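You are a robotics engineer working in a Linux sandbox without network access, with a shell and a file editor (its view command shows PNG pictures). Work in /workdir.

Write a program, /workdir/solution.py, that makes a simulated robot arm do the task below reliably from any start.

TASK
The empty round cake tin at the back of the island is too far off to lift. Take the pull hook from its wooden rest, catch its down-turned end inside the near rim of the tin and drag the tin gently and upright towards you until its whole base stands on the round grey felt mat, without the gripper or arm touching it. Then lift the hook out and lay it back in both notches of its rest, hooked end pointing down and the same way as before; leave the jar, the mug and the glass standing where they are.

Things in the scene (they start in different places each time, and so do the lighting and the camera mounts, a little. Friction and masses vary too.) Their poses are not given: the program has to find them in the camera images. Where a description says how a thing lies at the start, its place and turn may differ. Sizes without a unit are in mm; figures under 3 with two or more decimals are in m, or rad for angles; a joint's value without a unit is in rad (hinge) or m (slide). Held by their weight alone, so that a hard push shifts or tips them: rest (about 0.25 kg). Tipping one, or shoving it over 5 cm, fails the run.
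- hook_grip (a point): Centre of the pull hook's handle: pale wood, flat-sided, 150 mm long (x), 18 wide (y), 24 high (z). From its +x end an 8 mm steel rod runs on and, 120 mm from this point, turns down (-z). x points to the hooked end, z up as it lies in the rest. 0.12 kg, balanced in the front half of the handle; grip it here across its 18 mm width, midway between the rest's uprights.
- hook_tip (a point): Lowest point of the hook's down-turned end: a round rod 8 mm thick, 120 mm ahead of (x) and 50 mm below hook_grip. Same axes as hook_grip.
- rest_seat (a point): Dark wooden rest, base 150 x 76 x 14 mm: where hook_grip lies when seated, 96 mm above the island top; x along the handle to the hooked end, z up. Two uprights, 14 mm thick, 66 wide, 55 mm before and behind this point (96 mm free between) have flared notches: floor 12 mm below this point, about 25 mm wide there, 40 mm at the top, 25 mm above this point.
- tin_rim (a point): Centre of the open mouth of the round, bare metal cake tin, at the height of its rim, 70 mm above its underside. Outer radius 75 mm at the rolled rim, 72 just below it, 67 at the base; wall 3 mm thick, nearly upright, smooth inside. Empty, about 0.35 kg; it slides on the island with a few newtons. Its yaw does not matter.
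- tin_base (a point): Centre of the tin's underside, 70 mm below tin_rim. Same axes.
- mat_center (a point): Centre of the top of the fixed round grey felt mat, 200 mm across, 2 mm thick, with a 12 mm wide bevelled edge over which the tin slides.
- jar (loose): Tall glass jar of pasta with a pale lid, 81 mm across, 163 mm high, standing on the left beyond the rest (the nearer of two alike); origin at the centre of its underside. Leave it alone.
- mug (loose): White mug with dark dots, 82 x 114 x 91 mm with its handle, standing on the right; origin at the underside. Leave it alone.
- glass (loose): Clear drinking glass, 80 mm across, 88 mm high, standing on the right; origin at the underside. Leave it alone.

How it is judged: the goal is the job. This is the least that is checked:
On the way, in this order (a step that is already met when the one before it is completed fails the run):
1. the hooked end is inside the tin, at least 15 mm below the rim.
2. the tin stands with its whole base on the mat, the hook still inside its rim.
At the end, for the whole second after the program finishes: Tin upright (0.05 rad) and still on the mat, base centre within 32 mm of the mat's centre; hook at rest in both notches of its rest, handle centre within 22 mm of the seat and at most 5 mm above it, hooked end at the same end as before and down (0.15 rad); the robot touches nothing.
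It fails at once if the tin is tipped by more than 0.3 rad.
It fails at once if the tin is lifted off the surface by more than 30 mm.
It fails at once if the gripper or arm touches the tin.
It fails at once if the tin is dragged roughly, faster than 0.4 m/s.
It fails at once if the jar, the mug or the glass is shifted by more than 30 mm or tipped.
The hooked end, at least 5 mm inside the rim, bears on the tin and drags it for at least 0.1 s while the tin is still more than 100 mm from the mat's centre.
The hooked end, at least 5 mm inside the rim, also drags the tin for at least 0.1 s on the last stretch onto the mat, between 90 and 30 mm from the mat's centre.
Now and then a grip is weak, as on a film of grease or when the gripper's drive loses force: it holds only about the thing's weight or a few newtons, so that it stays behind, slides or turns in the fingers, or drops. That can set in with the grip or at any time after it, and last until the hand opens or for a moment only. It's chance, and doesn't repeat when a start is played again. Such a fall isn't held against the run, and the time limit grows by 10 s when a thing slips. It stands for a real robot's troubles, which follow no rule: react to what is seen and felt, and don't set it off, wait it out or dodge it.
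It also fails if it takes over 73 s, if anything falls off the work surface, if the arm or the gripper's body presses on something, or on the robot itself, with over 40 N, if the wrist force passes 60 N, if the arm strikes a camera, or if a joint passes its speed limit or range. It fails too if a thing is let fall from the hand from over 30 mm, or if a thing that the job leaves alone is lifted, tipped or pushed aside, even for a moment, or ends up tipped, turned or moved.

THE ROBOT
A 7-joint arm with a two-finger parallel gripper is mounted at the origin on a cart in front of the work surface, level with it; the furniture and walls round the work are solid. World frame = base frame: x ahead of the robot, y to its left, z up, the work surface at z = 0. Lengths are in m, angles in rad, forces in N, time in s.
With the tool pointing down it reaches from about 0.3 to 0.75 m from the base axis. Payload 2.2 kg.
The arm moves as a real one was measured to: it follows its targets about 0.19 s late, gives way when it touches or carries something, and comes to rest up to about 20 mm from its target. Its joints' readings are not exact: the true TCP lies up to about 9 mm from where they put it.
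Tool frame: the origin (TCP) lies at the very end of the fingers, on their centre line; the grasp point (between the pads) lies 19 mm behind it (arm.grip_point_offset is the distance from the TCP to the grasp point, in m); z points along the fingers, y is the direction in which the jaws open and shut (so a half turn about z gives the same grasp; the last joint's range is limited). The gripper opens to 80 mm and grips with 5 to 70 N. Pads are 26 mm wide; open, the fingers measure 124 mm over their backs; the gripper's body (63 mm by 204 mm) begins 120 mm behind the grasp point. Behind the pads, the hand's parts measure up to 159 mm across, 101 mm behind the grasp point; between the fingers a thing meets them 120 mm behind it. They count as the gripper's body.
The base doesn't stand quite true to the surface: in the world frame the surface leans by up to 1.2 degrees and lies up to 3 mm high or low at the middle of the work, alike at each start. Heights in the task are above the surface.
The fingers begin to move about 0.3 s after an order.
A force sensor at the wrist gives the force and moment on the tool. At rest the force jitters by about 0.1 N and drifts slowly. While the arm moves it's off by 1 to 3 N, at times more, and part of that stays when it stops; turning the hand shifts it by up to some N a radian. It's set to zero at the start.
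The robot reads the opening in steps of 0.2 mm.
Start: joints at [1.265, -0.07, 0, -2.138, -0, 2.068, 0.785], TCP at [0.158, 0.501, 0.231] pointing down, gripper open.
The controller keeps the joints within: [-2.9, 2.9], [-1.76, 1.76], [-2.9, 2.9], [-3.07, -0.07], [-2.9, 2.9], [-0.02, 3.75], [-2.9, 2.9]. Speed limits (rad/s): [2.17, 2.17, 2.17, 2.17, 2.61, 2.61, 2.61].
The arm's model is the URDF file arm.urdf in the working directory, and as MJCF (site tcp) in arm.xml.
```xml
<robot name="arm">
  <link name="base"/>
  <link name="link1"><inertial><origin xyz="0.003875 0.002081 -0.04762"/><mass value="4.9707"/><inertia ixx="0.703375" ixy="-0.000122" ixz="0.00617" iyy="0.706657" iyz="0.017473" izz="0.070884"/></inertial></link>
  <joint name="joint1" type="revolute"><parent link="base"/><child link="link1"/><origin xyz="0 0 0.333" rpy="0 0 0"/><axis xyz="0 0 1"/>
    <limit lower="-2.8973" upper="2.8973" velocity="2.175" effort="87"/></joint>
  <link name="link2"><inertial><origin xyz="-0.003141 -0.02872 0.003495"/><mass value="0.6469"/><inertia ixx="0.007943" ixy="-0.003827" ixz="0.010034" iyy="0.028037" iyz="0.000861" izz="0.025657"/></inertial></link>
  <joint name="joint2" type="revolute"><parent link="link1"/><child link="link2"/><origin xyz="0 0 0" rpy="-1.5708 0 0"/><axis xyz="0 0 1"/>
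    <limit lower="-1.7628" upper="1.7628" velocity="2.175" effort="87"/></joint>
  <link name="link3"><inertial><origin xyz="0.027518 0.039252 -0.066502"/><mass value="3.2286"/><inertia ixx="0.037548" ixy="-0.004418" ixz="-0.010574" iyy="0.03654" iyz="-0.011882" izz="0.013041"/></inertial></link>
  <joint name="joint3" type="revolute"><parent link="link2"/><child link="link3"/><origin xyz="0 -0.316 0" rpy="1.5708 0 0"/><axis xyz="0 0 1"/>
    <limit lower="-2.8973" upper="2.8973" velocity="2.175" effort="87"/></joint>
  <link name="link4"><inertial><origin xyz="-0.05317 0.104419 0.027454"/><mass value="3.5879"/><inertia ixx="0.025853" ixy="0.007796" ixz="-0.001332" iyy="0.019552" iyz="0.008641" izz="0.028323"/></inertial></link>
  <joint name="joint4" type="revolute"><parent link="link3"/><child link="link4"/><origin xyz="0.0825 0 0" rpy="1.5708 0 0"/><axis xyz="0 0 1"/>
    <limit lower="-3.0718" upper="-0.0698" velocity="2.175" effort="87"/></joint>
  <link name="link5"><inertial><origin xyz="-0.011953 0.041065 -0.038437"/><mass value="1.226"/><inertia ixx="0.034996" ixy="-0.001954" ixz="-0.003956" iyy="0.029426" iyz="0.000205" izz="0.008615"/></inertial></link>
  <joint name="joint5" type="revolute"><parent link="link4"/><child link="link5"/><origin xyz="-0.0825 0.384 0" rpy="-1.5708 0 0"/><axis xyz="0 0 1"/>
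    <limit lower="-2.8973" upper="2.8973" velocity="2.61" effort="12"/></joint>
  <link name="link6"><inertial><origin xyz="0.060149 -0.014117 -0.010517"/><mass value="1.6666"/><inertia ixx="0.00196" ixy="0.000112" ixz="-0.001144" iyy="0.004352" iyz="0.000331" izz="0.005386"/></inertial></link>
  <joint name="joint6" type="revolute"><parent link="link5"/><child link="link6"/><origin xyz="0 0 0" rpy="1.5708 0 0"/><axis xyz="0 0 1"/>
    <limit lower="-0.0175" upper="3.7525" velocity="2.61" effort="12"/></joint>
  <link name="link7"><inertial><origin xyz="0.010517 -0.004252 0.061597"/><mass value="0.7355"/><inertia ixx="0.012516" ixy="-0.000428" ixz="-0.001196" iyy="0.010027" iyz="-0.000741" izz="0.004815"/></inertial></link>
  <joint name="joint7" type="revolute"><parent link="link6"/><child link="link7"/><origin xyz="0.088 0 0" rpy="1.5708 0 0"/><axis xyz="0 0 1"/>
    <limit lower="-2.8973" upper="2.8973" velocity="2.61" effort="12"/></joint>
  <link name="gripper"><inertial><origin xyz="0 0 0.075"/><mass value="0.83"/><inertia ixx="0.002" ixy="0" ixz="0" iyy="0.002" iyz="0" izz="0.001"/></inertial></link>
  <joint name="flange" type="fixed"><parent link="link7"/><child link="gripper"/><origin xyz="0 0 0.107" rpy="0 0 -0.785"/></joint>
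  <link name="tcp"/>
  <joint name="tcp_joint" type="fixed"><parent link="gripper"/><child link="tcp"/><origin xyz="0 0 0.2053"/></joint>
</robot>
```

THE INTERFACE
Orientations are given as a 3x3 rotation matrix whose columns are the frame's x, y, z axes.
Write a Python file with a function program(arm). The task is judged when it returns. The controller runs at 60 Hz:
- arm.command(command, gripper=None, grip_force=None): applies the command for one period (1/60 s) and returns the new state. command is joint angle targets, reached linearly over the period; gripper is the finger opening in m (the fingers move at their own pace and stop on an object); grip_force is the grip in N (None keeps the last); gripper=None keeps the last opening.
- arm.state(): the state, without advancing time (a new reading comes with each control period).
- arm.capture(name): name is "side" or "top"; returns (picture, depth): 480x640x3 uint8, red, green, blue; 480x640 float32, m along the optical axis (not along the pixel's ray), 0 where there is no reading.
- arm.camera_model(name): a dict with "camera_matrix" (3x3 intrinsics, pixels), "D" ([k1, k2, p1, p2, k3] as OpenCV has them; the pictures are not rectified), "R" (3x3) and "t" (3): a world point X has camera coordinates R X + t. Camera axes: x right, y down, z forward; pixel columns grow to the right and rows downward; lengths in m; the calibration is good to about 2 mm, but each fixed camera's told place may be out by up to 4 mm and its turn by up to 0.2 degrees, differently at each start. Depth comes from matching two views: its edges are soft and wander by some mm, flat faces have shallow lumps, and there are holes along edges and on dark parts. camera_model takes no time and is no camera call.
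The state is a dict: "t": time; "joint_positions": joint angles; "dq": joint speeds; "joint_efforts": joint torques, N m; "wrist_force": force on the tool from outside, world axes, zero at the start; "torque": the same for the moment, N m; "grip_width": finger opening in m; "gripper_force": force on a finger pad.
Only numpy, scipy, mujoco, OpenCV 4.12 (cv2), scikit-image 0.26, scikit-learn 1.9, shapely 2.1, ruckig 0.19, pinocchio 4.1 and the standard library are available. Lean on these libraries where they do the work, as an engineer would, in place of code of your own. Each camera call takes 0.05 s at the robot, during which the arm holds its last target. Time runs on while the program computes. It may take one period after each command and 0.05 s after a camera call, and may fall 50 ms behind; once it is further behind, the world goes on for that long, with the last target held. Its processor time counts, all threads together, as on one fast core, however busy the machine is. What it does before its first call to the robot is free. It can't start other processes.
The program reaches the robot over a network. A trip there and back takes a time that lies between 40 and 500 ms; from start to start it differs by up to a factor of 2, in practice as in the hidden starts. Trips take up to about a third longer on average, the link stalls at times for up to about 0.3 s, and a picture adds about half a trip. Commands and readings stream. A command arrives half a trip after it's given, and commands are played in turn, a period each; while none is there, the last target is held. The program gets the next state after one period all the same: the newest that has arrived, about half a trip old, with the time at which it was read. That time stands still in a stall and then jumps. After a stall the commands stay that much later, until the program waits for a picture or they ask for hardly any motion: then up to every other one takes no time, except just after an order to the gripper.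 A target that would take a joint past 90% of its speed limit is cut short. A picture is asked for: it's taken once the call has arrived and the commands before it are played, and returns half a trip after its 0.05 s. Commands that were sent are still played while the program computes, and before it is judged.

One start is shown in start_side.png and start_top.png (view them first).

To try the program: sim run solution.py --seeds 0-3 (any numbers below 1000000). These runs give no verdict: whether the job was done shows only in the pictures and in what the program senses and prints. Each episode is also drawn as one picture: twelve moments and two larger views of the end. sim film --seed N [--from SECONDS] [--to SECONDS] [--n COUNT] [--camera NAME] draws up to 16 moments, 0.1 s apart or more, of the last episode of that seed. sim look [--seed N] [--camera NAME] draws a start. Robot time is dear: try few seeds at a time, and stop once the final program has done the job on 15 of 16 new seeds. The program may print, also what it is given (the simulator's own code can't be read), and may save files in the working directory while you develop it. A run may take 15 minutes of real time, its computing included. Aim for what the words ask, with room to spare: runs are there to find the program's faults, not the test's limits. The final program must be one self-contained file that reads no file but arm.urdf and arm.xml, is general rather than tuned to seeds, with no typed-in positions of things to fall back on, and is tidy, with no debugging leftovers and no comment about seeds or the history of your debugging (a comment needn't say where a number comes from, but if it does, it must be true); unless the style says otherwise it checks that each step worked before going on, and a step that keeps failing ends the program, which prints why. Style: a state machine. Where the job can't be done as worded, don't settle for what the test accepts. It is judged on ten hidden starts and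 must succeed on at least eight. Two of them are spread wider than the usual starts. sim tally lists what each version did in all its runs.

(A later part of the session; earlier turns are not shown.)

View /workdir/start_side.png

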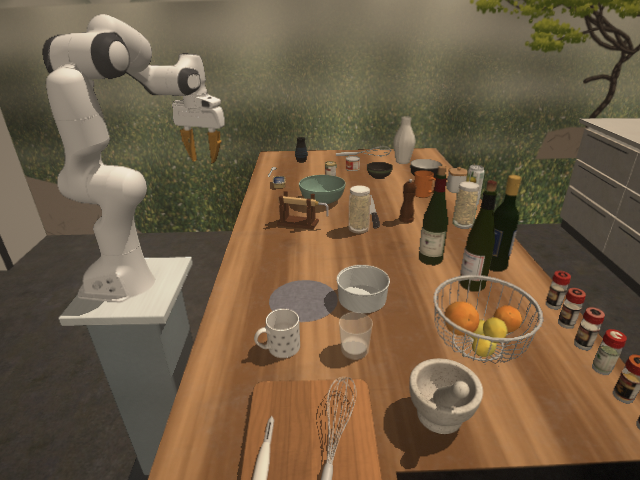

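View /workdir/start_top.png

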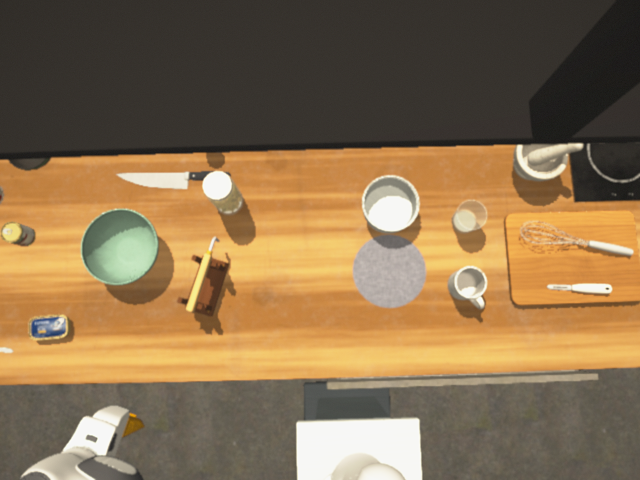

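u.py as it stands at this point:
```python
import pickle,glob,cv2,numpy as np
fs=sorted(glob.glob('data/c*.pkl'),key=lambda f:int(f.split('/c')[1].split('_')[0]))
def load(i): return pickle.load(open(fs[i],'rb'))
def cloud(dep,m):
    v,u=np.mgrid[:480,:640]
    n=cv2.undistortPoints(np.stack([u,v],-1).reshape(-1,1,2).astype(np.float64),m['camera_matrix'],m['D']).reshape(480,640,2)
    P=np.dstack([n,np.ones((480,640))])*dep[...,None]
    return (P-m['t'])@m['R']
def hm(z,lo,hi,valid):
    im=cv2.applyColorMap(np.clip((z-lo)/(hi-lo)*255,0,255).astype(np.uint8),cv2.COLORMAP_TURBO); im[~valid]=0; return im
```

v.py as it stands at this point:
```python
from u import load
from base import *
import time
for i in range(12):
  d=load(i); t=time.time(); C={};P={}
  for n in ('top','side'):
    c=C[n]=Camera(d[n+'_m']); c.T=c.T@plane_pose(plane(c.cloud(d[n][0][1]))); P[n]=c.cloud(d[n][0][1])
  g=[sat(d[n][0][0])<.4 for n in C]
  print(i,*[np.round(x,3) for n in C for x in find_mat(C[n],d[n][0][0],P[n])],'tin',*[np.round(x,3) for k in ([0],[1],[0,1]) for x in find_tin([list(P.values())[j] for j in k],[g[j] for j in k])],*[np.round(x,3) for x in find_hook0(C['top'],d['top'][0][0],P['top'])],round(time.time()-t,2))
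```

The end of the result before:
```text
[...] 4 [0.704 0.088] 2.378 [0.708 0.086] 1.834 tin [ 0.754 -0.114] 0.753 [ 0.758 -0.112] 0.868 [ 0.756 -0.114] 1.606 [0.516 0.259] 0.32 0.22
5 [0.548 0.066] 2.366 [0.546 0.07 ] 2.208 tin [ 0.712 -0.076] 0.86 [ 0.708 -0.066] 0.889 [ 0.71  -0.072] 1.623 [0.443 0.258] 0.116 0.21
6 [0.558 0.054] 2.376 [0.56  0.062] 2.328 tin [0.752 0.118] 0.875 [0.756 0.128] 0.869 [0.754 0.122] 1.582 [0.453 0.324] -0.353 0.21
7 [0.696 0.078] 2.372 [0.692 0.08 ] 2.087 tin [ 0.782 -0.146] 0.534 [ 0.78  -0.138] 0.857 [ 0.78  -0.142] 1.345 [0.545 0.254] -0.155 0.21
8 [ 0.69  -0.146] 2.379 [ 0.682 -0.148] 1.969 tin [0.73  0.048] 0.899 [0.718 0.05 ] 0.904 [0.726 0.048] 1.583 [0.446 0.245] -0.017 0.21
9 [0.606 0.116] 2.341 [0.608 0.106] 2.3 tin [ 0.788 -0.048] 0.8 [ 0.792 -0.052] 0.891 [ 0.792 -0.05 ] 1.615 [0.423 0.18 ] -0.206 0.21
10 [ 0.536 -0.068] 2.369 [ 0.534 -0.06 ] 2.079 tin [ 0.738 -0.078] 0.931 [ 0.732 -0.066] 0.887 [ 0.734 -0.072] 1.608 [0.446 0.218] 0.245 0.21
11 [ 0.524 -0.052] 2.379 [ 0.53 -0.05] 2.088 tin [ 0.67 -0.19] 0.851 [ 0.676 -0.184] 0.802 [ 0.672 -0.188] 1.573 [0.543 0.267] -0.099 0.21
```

```bash
cd /workdir; cat > t1_main.py <<'E'
import pickle,os
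def program(arm):
    K=Kin(); log=[]; pics=[]; C={};P={};F={};pl=[]
    for n in ('top','side'):
        F[n]=arm.capture(n); c=C[n]=Camera(arm.camera_model(n)); p=plane(c.cloud(F[n][1])); pl.append(p); c.T=c.T@plane_pose(p); P[n]=c.cloud(F[n][1])
    W=plane_pose(np.mean(pl,0))
    mat=find_mat(C['top'],F['top'][0],P['top'])[0]; tin=find_tin(P.values(),[sat(F[n][0])<.4 for n in C])[0]; h,yaw=find_hook0(C['top'],F['top'][0],P['top'])
    S=dict(q=np.array(arm.state()['joint_positions']),b=np.zeros(7),tag='')
    S['T']=inv(W)@K.fk(S['q'])
    def step(**k):
        s=arm.command(S['q']+S['b'],**k); log.append((S['tag'],S['q'].copy(),S['b'].copy(),s)); return s
    def move(T,dur):
        A=S['T']; rv=Rotation.from_matrix(A[:3,:3].T@T[:3,:3]).as_rotvec(); n=int(dur*60)
        for i in range(1,n+1):
            u=i/n; u=u**3*(10-15*u+6*u*u)
            S['q']=K.ik(W@pose(A[:3,3]+u*(T[:3,3]-A[:3,3]),A[:3,:3]@cv2.Rodrigues(rv*u)[0]),S['q']); step()
        S['T']=T
    def wait(t,**k):
        for i in range(int(t*60)): s=step(**k)
        return s
    def err(s): return ((inv(W)@K.fk(s['joint_positions']))[:3,3]-S['T'][:3,3])*1e3
    def settle(tag):
        s=wait(.5); e0=err(s)
        for i in range(60):
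            s=step(); S['b']+=.04*(S['q']-s['joint_positions'])
        print(tag,e0.round(1),err(s).round(1),S['b'].round(4),s['wrist_force'].round(2),s['torque'].round(3),s['grip_width'],s['gripper_force'])
    def snap(tag): pics.append((tag,arm.capture('top'),arm.capture('side'),inv(W)@K.fk(arm.state()['joint_positions'])))
    def at(xy,z,yaw): return pose([*xy,z-.019],rot('z',yaw)@DOWN)
    def go(tag,T,d,sn=True):
        S['tag']=tag; move(T,d); settle(tag)
        if sn: snap(tag)
    snap('start')
    move(at([.3,.42],.25,.7),1.)
    go('above',at(h,.17,yaw),1.5)
    go('down',at(h,.096,yaw),1)
    S['tag']='close'; wait(1.2,gripper=0.,grip_force=40); settle('closed'); snap('closed')
    go('lift',at(h,.16,yaw),1)
    d=(tin-mat)/np.linalg.norm(tin-mat); y2=np.clip(np.arctan2(d[1],d[0]),-.5,.5); x=np.array([np.cos(y2),np.sin(y2)])
    go('tin',at(tin-.03*d-.12*x,.16,y2),2)
    go('in',at(tin-.03*d-.12*x,.09,y2),1)
    go('drag',at(mat-.062*d-.12*x,.09,y2),3.5)
    go('back',at(mat-.03*d-.12*x,.09,y2),.7,False)
    go('up',at(mat-.03*d-.12*x,.16,y2),.8)
    go('over',at(h,.16,yaw),2)
    go('seat',at(h,.096,yaw),1.2)
    wait(1,gripper=.08)
    go('off',at(h,.22,yaw),1)
    pickle.dump(dict(log=log,pics=pics,C={n:(C[n].K,C[n].D,C[n].T) for n in C},W=W,mat=mat,tin=tin,h=h,yaw=yaw),open('data/t1_%d.pkl'%os.getpid(),'wb'))
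E
cat base.py t1_main.py > t1.py; sim run t1.py --seeds 0-1; ls pics data
```

```text
seed 0: ran (41.99 s, 0.36 s of it while the program computed)
  peaks (forces smoothed over 0.04 s; joint_speed as a share of its limit): {'wrist_N': 3.86, 'joint_speed': 0.51}
  printed:
    above [-5.1 -7.3 -3.5] [0.4 0.4 0.7] [-0.0176  0.0113  0.0182  0.0178  0.0165  0.0124  0.0176] [ 0.4  -0.25 -0.14] [ 0.004  0.056 -0.005] 0.080445 0.0
    down [ 6.   4.4 -2.3] [ 0.6  1.1 -1.7] [-0.0135 -0.0389  0.0152 -0.0389  0.0063  0.0245  0.0147] [ 0.42 -0.34  0.04] [0.015 0.038 0.006] 0.080445 0.0
    closed [-1.8 -0.5  0.9] [-1.8 -0.5  0.9] [-0.0094 -0.0233  0.0111 -0.0218 -0.0039  0.021   0.0119] [ 0.59 -0.08 -0.2 ] [0.011 0.03  0.   ] 0.015965 39.91846024990082
    lift [ 1.1  3.4 -4.2] [-0.8 -1.1  2.7] [-0.0179 -0.0058  0.0174  0.0245 -0.0141 -0.0412  0.0154] [ 0.42 -0.16 -1.1 ] [ 0.     0.051 -0.009] 0.015965 39.91665422916412
    tin [-1.3 -3.2  3.2] [-0.3  0.6 -0.5] [-0.0142  0.0074  0.0104  0.0307  0.0233 -0.0348 -0.0284] [ 0.45 -0.13 -1.27] [-0.024  0.078  0.001] 0.015965 39.91662874817848
    in [ 0.1 -0.3 -1.3] [ 1.4  0.9 -2.5] [-0.0168 -0.0431  0.0163 -0.0403  0.0055  0.0243 -0.0112] [ 0.33  0.32 -1.03] [-0.023  0.093 -0.001] 0.015965 39.91663098335266
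    drag [-1.6  4.1 -0.7] [-2.5  1.8 -0.5] [-0.0197 -0.0273  0.0099 -0.0137  0.0036  0.0145 -0.021 ] [ 0.79  1.22 -1.5 ] [ 0.325 -0.053  0.087] 0.015965 39.92376834154129
    back [-4.9 -4.9 -0.1] [1.6 2.1 1.7] [ 0.0223 -0.0109 -0.0112  0.008  -0.0117 -0.0021  0.045 ] [ 0.56 -0.08 -1.2 ] [-0.02   0.117 -0.01 ] 0.015965 39.916287660598755
    up [10.9  0.5  1.7] [ 0.1  0.1 -1. ] [ 0.0129 -0.0213 -0.0127  0.0005 -0.0173 -0.0317  0.0146] [ 0.29  0.07 -1.39] [-0.028  0.101 -0.009] 0.015965 39.91647630929947
    over [-4.9 -5.9  1. ] [ 1.5 -0.1 -0.9] [ 0.0174  0.0098 -0.0153  0.035  -0.0014 -0.0379  0.0245] [ 0.47 -0.12 -1.22] [ 0.014  0.059 -0.001] 0.015965 39.916320741176605
    seat [ 2.4 -1.3  1.9] [4.3 2.  0.8] [ 0.0163 -0.0291 -0.0143 -0.0413  0.025   0.0335 -0.0089] [ 1.71 -0.21  2.7 ] [ 0.    -0.163  0.008] 0.01581 39.97052639722824
    off [-2.5  1.8 -4.4] [-0.3  0.4  0.9] [ 0.0133  0.0175 -0.0166  0.0397  0.0194 -0.0408 -0.0241] [0.38 0.19 0.24] [ 0.006  0.039 -0.002] 0.07998 0.0
seed 1: ran (42.11 s, 0.27 s of it while the program computed)
  peaks (forces smoothed over 0.04 s; joint_speed as a share of its limit): {'wrist_N': 2.2, 'joint_speed': 0.25}
  printed:
    above [ 0.2 -0.5 -4.9] [-0.5 -0.7  1.3] [-0.0171 -0.0382  0.018  -0.033   0.0025  0.0263  0.0229] [-0.15 -0.42 -0.08] [0.025 0.068 0.003] 0.080445 0.0
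    down [-3.2 -4.5  4.4] [-0.5 -0.6 -0.4] [-0.014   0.0177  0.0155  0.0194  0.0189  0.0121  0.003 ] [-0.4   0.07  0.19] [0.033 0.063 0.008] 0.080445 0.0
    closed [ 1.9  1.7 -1.9] [ 1.9  1.7 -1.9] [-0.0104 -0.0057  0.0112  0.0058  0.0209 -0.0021 -0.0169] [-0.09 -0.13  0.44] [-0.01   0.044  0.005] 0.01581 39.969780296087265
    lift [ 3.1  4.8 -4.3] [-0.5 -0.3  0.4] [-0.018  -0.0265  0.0133  0.0111  0.0184 -0.0417 -0.0258] [ 0.11 -0.2  -0.65] [0.021 0.066 0.004] 0.01581 39.96924474835396
    tin [-4.3 -1.6  9. ] [-0.1  0.4 -2. ] [-0.014   0.0101  0.0156  0.0331  0.0103 -0.0295  0.0218] [-0.67  0.08 -0.85] [ 0.056  0.044 -0.004] 0.01581 39.969138354063034
    in [ 1.4  1.8 -1.7] [ 1.2  1.2 -2.2] [-0.0167 -0.0452  0.0184 -0.0431 -0.0157  0.0269  0.0235] [-0.65 -0.38 -1.21] [ 0.059  0.077 -0.005] 0.01581 39.96930688619614
    drag [-3.7 -7.6 -2.9] [-2.1 -0.9 -0.2] [ 0.0241 -0.0219 -0.0166  0.0002  0.0111  0.0064  0.0205] [-0.6   0.2  -1.09] [ 0.087  0.09  -0.001] 0.01581 39.986204355955124
    back [-2.8  7.9  4.6] [ 2.7 -1.2 -1.2] [-0.0251  0.0153  0.0146  0.0295 -0.0089 -0.0253 -0.0261] [-0.27  0.12 -0.92] [ 0.051  0.066 -0.004] 0.01581 39.98620077967644
    up [ 7.6 -0.1 -2.5] [ 1.1 -2.1 -0.5] [-0.0068 -0.0485  0.0102 -0.017  -0.0057 -0.0259  0.0147] [-0.45  0.24 -1.18] [ 0.074  0.07  -0.002] 0.01581 39.98619318008423
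    over [-8.8 -6.   6.2] [ 2.3  1.4 -2.6] [ 0.0177  0.015  -0.0204  0.0375 -0.0043 -0.038  -0.0168] [-0.55  0.12 -1.05] [ 0.038  0.048 -0.001] 0.01581 39.98613864183426
    seat [1.1 0.7 0.2] [ 1.6  0.8 -1.8] [ 0.0124 -0.0379 -0.0118 -0.0373 -0.0082  0.029  -0.0035] [-0.37  0.01 -0.2 ] [ 0.046  0.089 -0.006] 0.01581 39.995228201150894
    off [-0.9  0.5 -1.3] [-1.2 -0.2  0.5] [ 0.0085  0.0223 -0.0108  0.043  -0.0123 -0.0437  0.0132] [-0.44 -0.33  0.08] [ 0.03   0.048 -0.001] 0.07998 0.0
seed 0 drawn, picture: /workdir/pics/film_14_0.png
seed 1 drawn, picture: /workdir/pics/film_14_1.png
2 run
data:
c0_934.pkl
c10_1049.pkl
c11_1052.pkl
c1_935.pkl
c2_987.pkl
c3_986.pkl
c4_988.pkl
c5_985.pkl
c6_1017.pkl
c7_1020.pkl
c8_1031.pkl
c9_1028.pkl
t1_1197.pkl
t1_1198.pkl

pics:
film_14_0.png
film_14_1.png
```

View /workdir/pics/film_14_0.png

```bash
cd /workdir; python -c "import matplotlib; print(matplotlib.__version__)"; cat > v.py <<'E'
from u import *
for j,f in enumerate(sorted(glob.glob('data/t1_*'))):
  d=pickle.load(open(f,'rb')); print(f,d['h'],[p[0] for p in d['pics']])
  ps=d['pics'][1:9]
  top=[cv2.resize(p[1][0][130:380,160:460,::-1],None,fx=1.5,fy=1.5) for p in ps]
  side=[cv2.resize(p[2][0][130:340,220:420,::-1],None,fx=2.25,fy=2.25,interpolation=cv2.INTER_CUBIC) for p in ps]
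  cv2.imwrite('m%d.png'%j,np.vstack([np.hstack(x) for x in (top[:4],side[:4],top[4:],side[4:])]))
E
python v.py
```

View /workdir/m0.png

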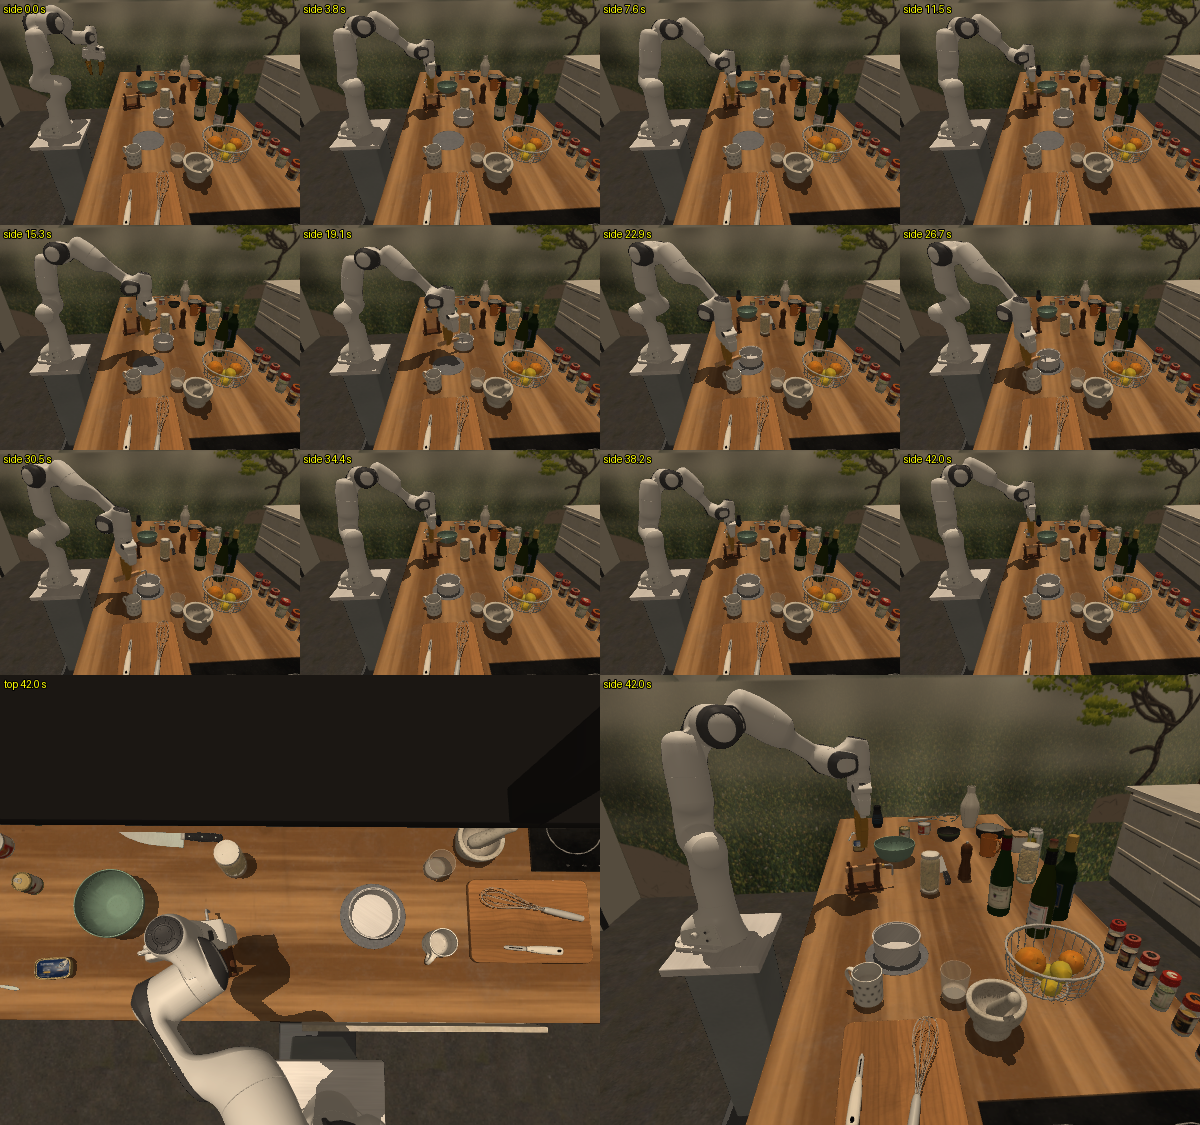

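```text
data/t1_1197.pkl [0.46055374 0.32514116] ['start', 'above', 'down', 'closed', 'lift', 'tin', 'in', 'drag', 'up', 'over', 'seat', 'off']
data/t1_1198.pkl [0.35426795 0.31988986] ['start', 'above', 'down', 'closed', 'lift', 'tin', 'in', 'drag', 'up', 'over', 'seat', 'off']
Traceback (most recent call last):
  File "<string>", line 1, in <module>
    import matplotlib; print(matplotlib.__version__)
    ^^^^^^^^^^^^^^^^^
ModuleNotFoundError: No module named 'matplotlib'
```

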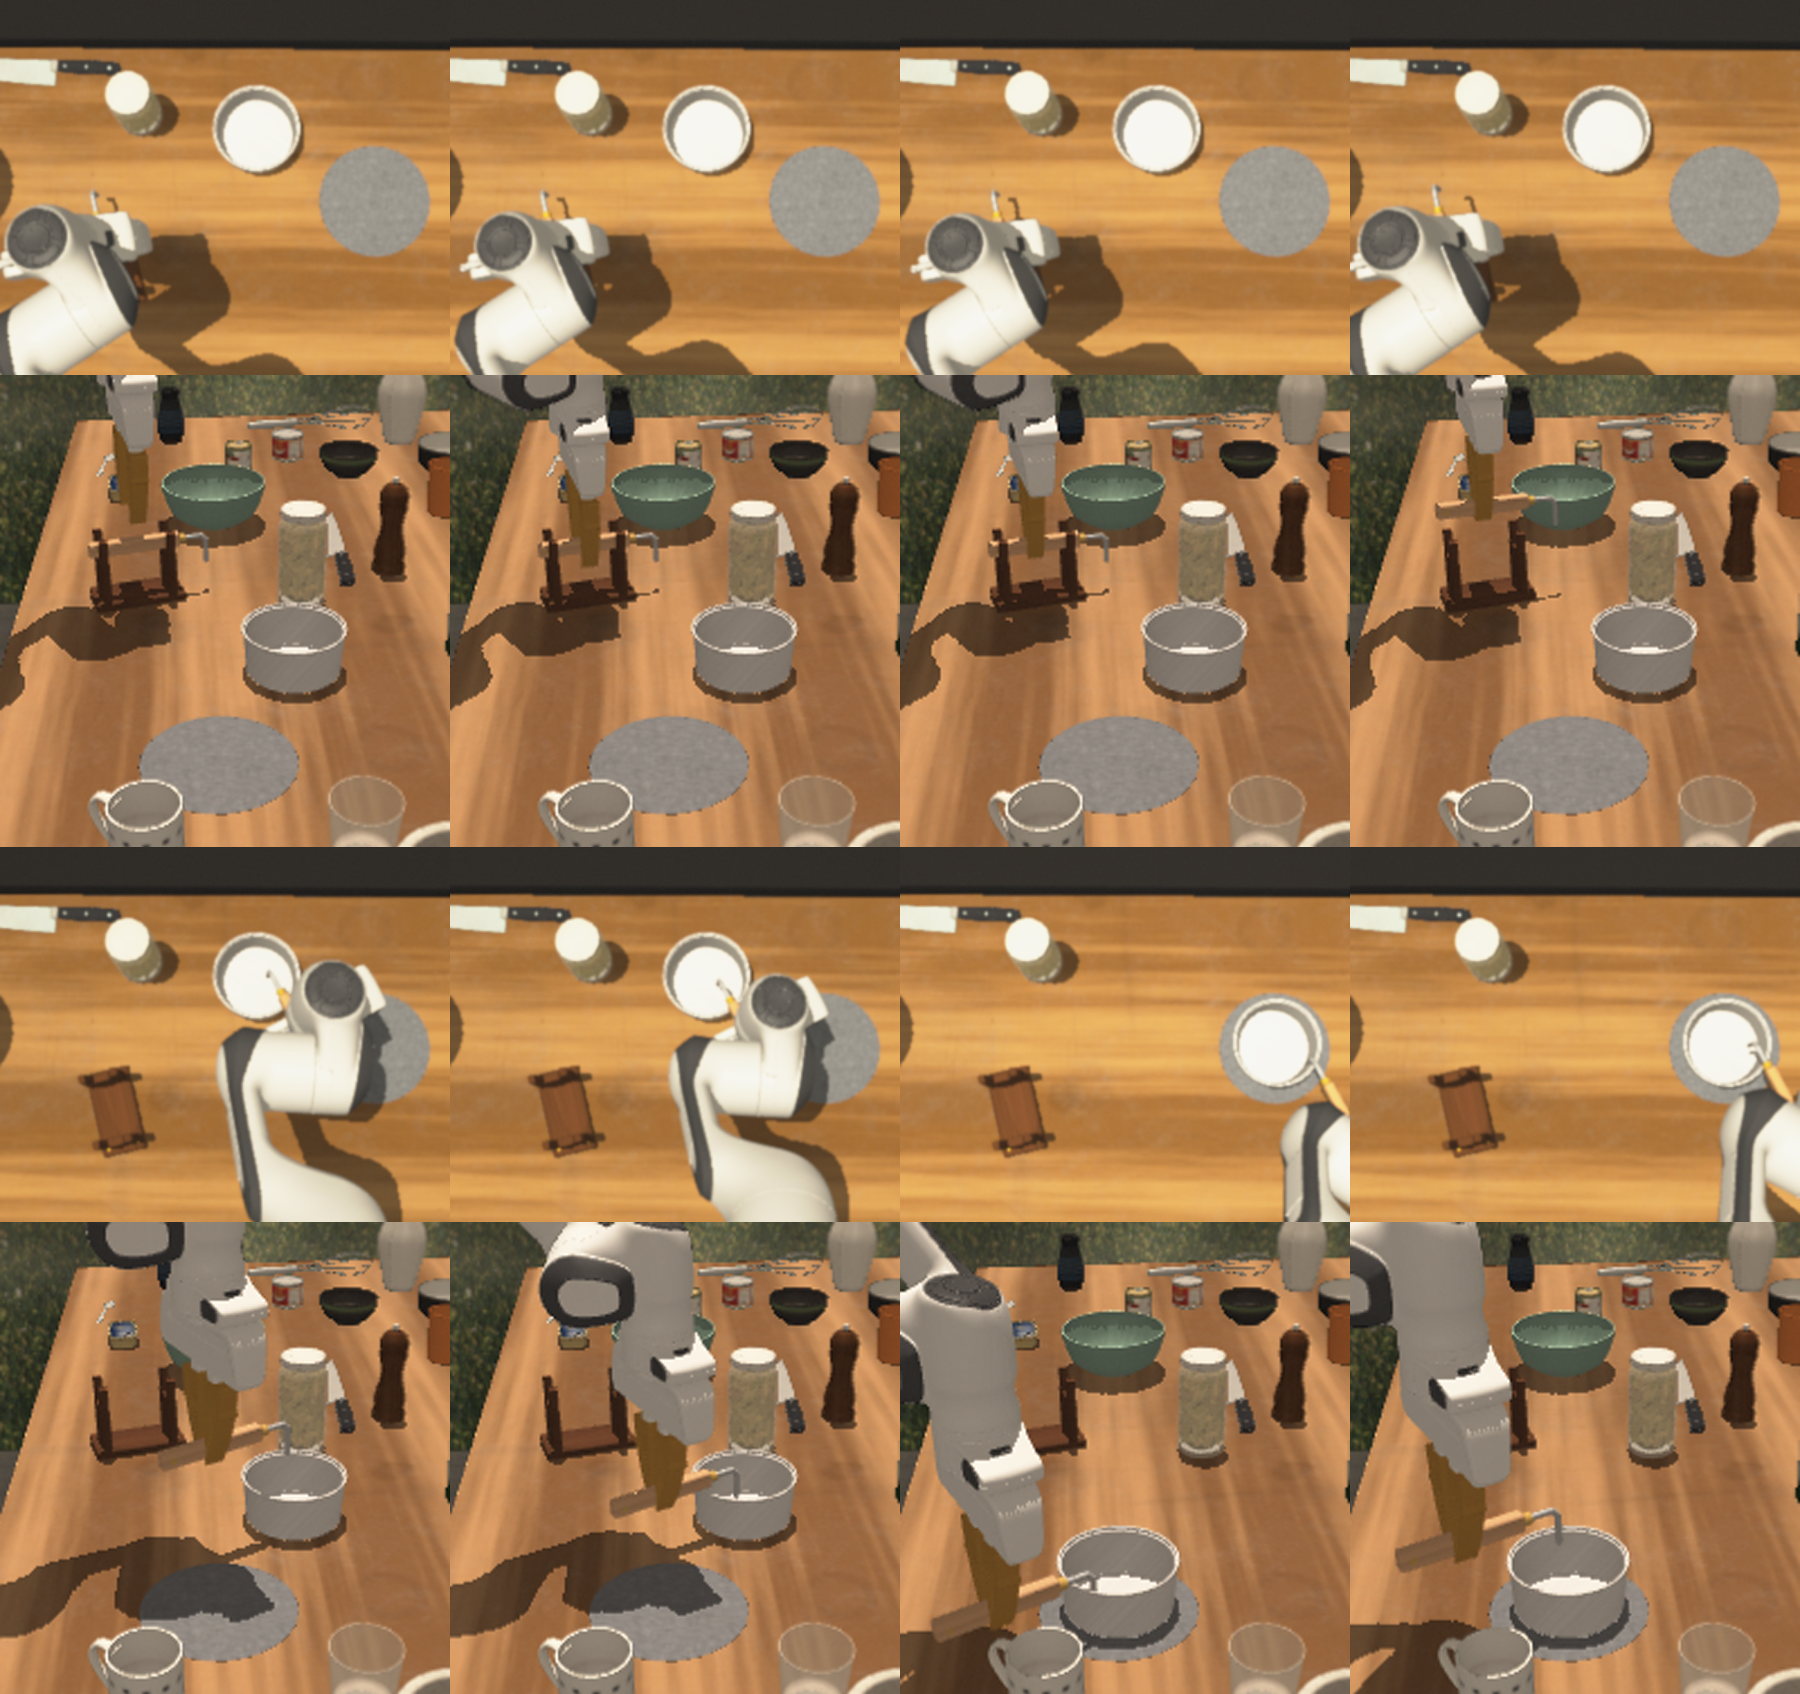

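```bash
cd /workdir; cat >> u.py <<'E'
def plot(series,fn,w=1800,h=190,marks=None):
    rows=[]
    for name,ys in series:
        im=np.full((h,w,3),255,np.uint8); ys=[np.asarray(y,float) for y in ys]; lo=min(np.nanmin(y) for y in ys); hi=max(np.nanmax(y) for y in ys)+1e-9
        if lo<0<hi: z=int(h-5-(0-lo)/(hi-lo)*(h-10)); cv2.line(im,(0,z),(w,z),(200,200,200))
        for i,t in (marks or []): x=int(i/len(ys[0])*w); cv2.line(im,(x,0),(x,h),(220,220,220)); cv2.putText(im,t,(x,h-3),0,.4,(0,0,0))
        for y,c in zip(ys,[(0,0,255),(0,160,0),(255,0,0),(0,0,0)]):
            cv2.polylines(im,[np.c_[np.arange(len(y))/len(y)*w,h-5-(y-lo)/(hi-lo)*(h-10)].astype(np.int32)],False,c)
        cv2.putText(im,'%s [%.3f %.3f]'%(name,lo,hi),(5,14),0,.5,(0,0,0)); rows.append(im)
    cv2.imwrite(fn,np.vstack(rows))
E
cat > v.py <<'E'
from u import *
for f in sorted(glob.glob('data/t1_*'))[::-1]:
  d=pickle.load(open(f,'rb')); L=d['log']
  qd=np.array([l[1] for l in L]); b=np.array([l[2] for l in L]); q=np.array([l[3]['joint_positions'] for l in L]); dq=np.array([l[3]['dq'] for l in L]); tau=np.array([l[3]['joint_efforts'] for l in L])
  c=qd+b
  for j in range(7):
    best=[]
    for lag in range(0,16):
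      e=(np.roll(c,lag,0)-q)[:,j]; k=abs(dq[:,j])>.02; k[:20]=0
      A=np.c_[np.sign(dq[:,j]),dq[:,j],np.ones(len(e)),np.gradient(dq[:,j])*60]; x=np.linalg.lstsq(A[k],e[k],rcond=None)[0]; best.append(((e-A@x)[k].std(),lag,x))
    print(j,*[np.round(z,4) for z in min(best,key=lambda z:z[0])],'|',best[4][0].round(4),best[4][2].round(4))
marks=[(i,L[i][0]) for i in range(1,len(L)) if L[i][0]!=L[i-1][0]]
plot([('j%d'%j,[(c-q)[:,j],dq[:,j]*.2,b[:,j]]) for j in range(7)]+[('F',np.array([l[3]['wrist_force'] for l in L]).T),('M',np.array([l[3]['torque'] for l in L]).T)],'m.png',marks=marks,h=170)
E
python v.py
```

View /workdir/m.png

```text
0 0.0046 7 [ 0.0171  0.0986 -0.0023  0.0049] | 0.0047 [ 0.0174  0.1455 -0.0023  0.0103]
1 0.0097 12 [ 0.0197  0.097  -0.0158  0.0133] | 0.0112 [ 0.0233  0.1862 -0.016   0.0299]
2 0.0074 3 [ 0.0158  0.0817 -0.0006  0.0197] | 0.0074 [ 0.0157  0.0724 -0.0006  0.0178]
3 0.0109 11 [ 0.0202  0.1353 -0.0015  0.0041] | 0.0118 [ 0.0212  0.2406 -0.0017  0.0195]
4 0.001 15 [ 0.0182  0.0465  0.0043 -0.0027] | 0.002 [0.0168 0.2542 0.0031 0.0117]
5 0.0103 10 [ 0.0293  0.1058 -0.0088  0.0068] | 0.0115 [ 0.0337  0.1688 -0.0093  0.0185]
6 0.0049 6 [0.0193 0.1865 0.0035 0.0032] | 0.0051 [0.0191 0.2187 0.0037 0.0082]
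0 0.0216 12 [0.0129 0.1365 0.014  0.0044] | 0.0232 [0.0157 0.2536 0.0142 0.0189]
1 0.0213 14 [ 0.0142  0.1269 -0.0163  0.0134] | 0.0228 [ 0.0211  0.1992 -0.0138  0.0321]
2 0.0106 15 [0.0051 0.0958 0.0049 0.0061] | 0.0128 [0.0077 0.2088 0.0045 0.0238]
3 0.0165 15 [ 0.0091  0.2458 -0.0037  0.0064] | 0.0212 [ 0.0158  0.3382 -0.0023  0.036 ]
4 0.0041 15 [ 0.0103  0.2462 -0.0009  0.004 ] | 0.0072 [ 0.0122  0.2947 -0.      0.0197]
5 0.0122 4 [ 0.0301  0.1624 -0.0092  0.011 ] | 0.0122 [ 0.0301  0.1624 -0.0092  0.011 ]
6 0.0299 12 [0.0122 0.1542 0.0173 0.0037] | 0.0332 [0.0151 0.2707 0.0162 0.0184]
```

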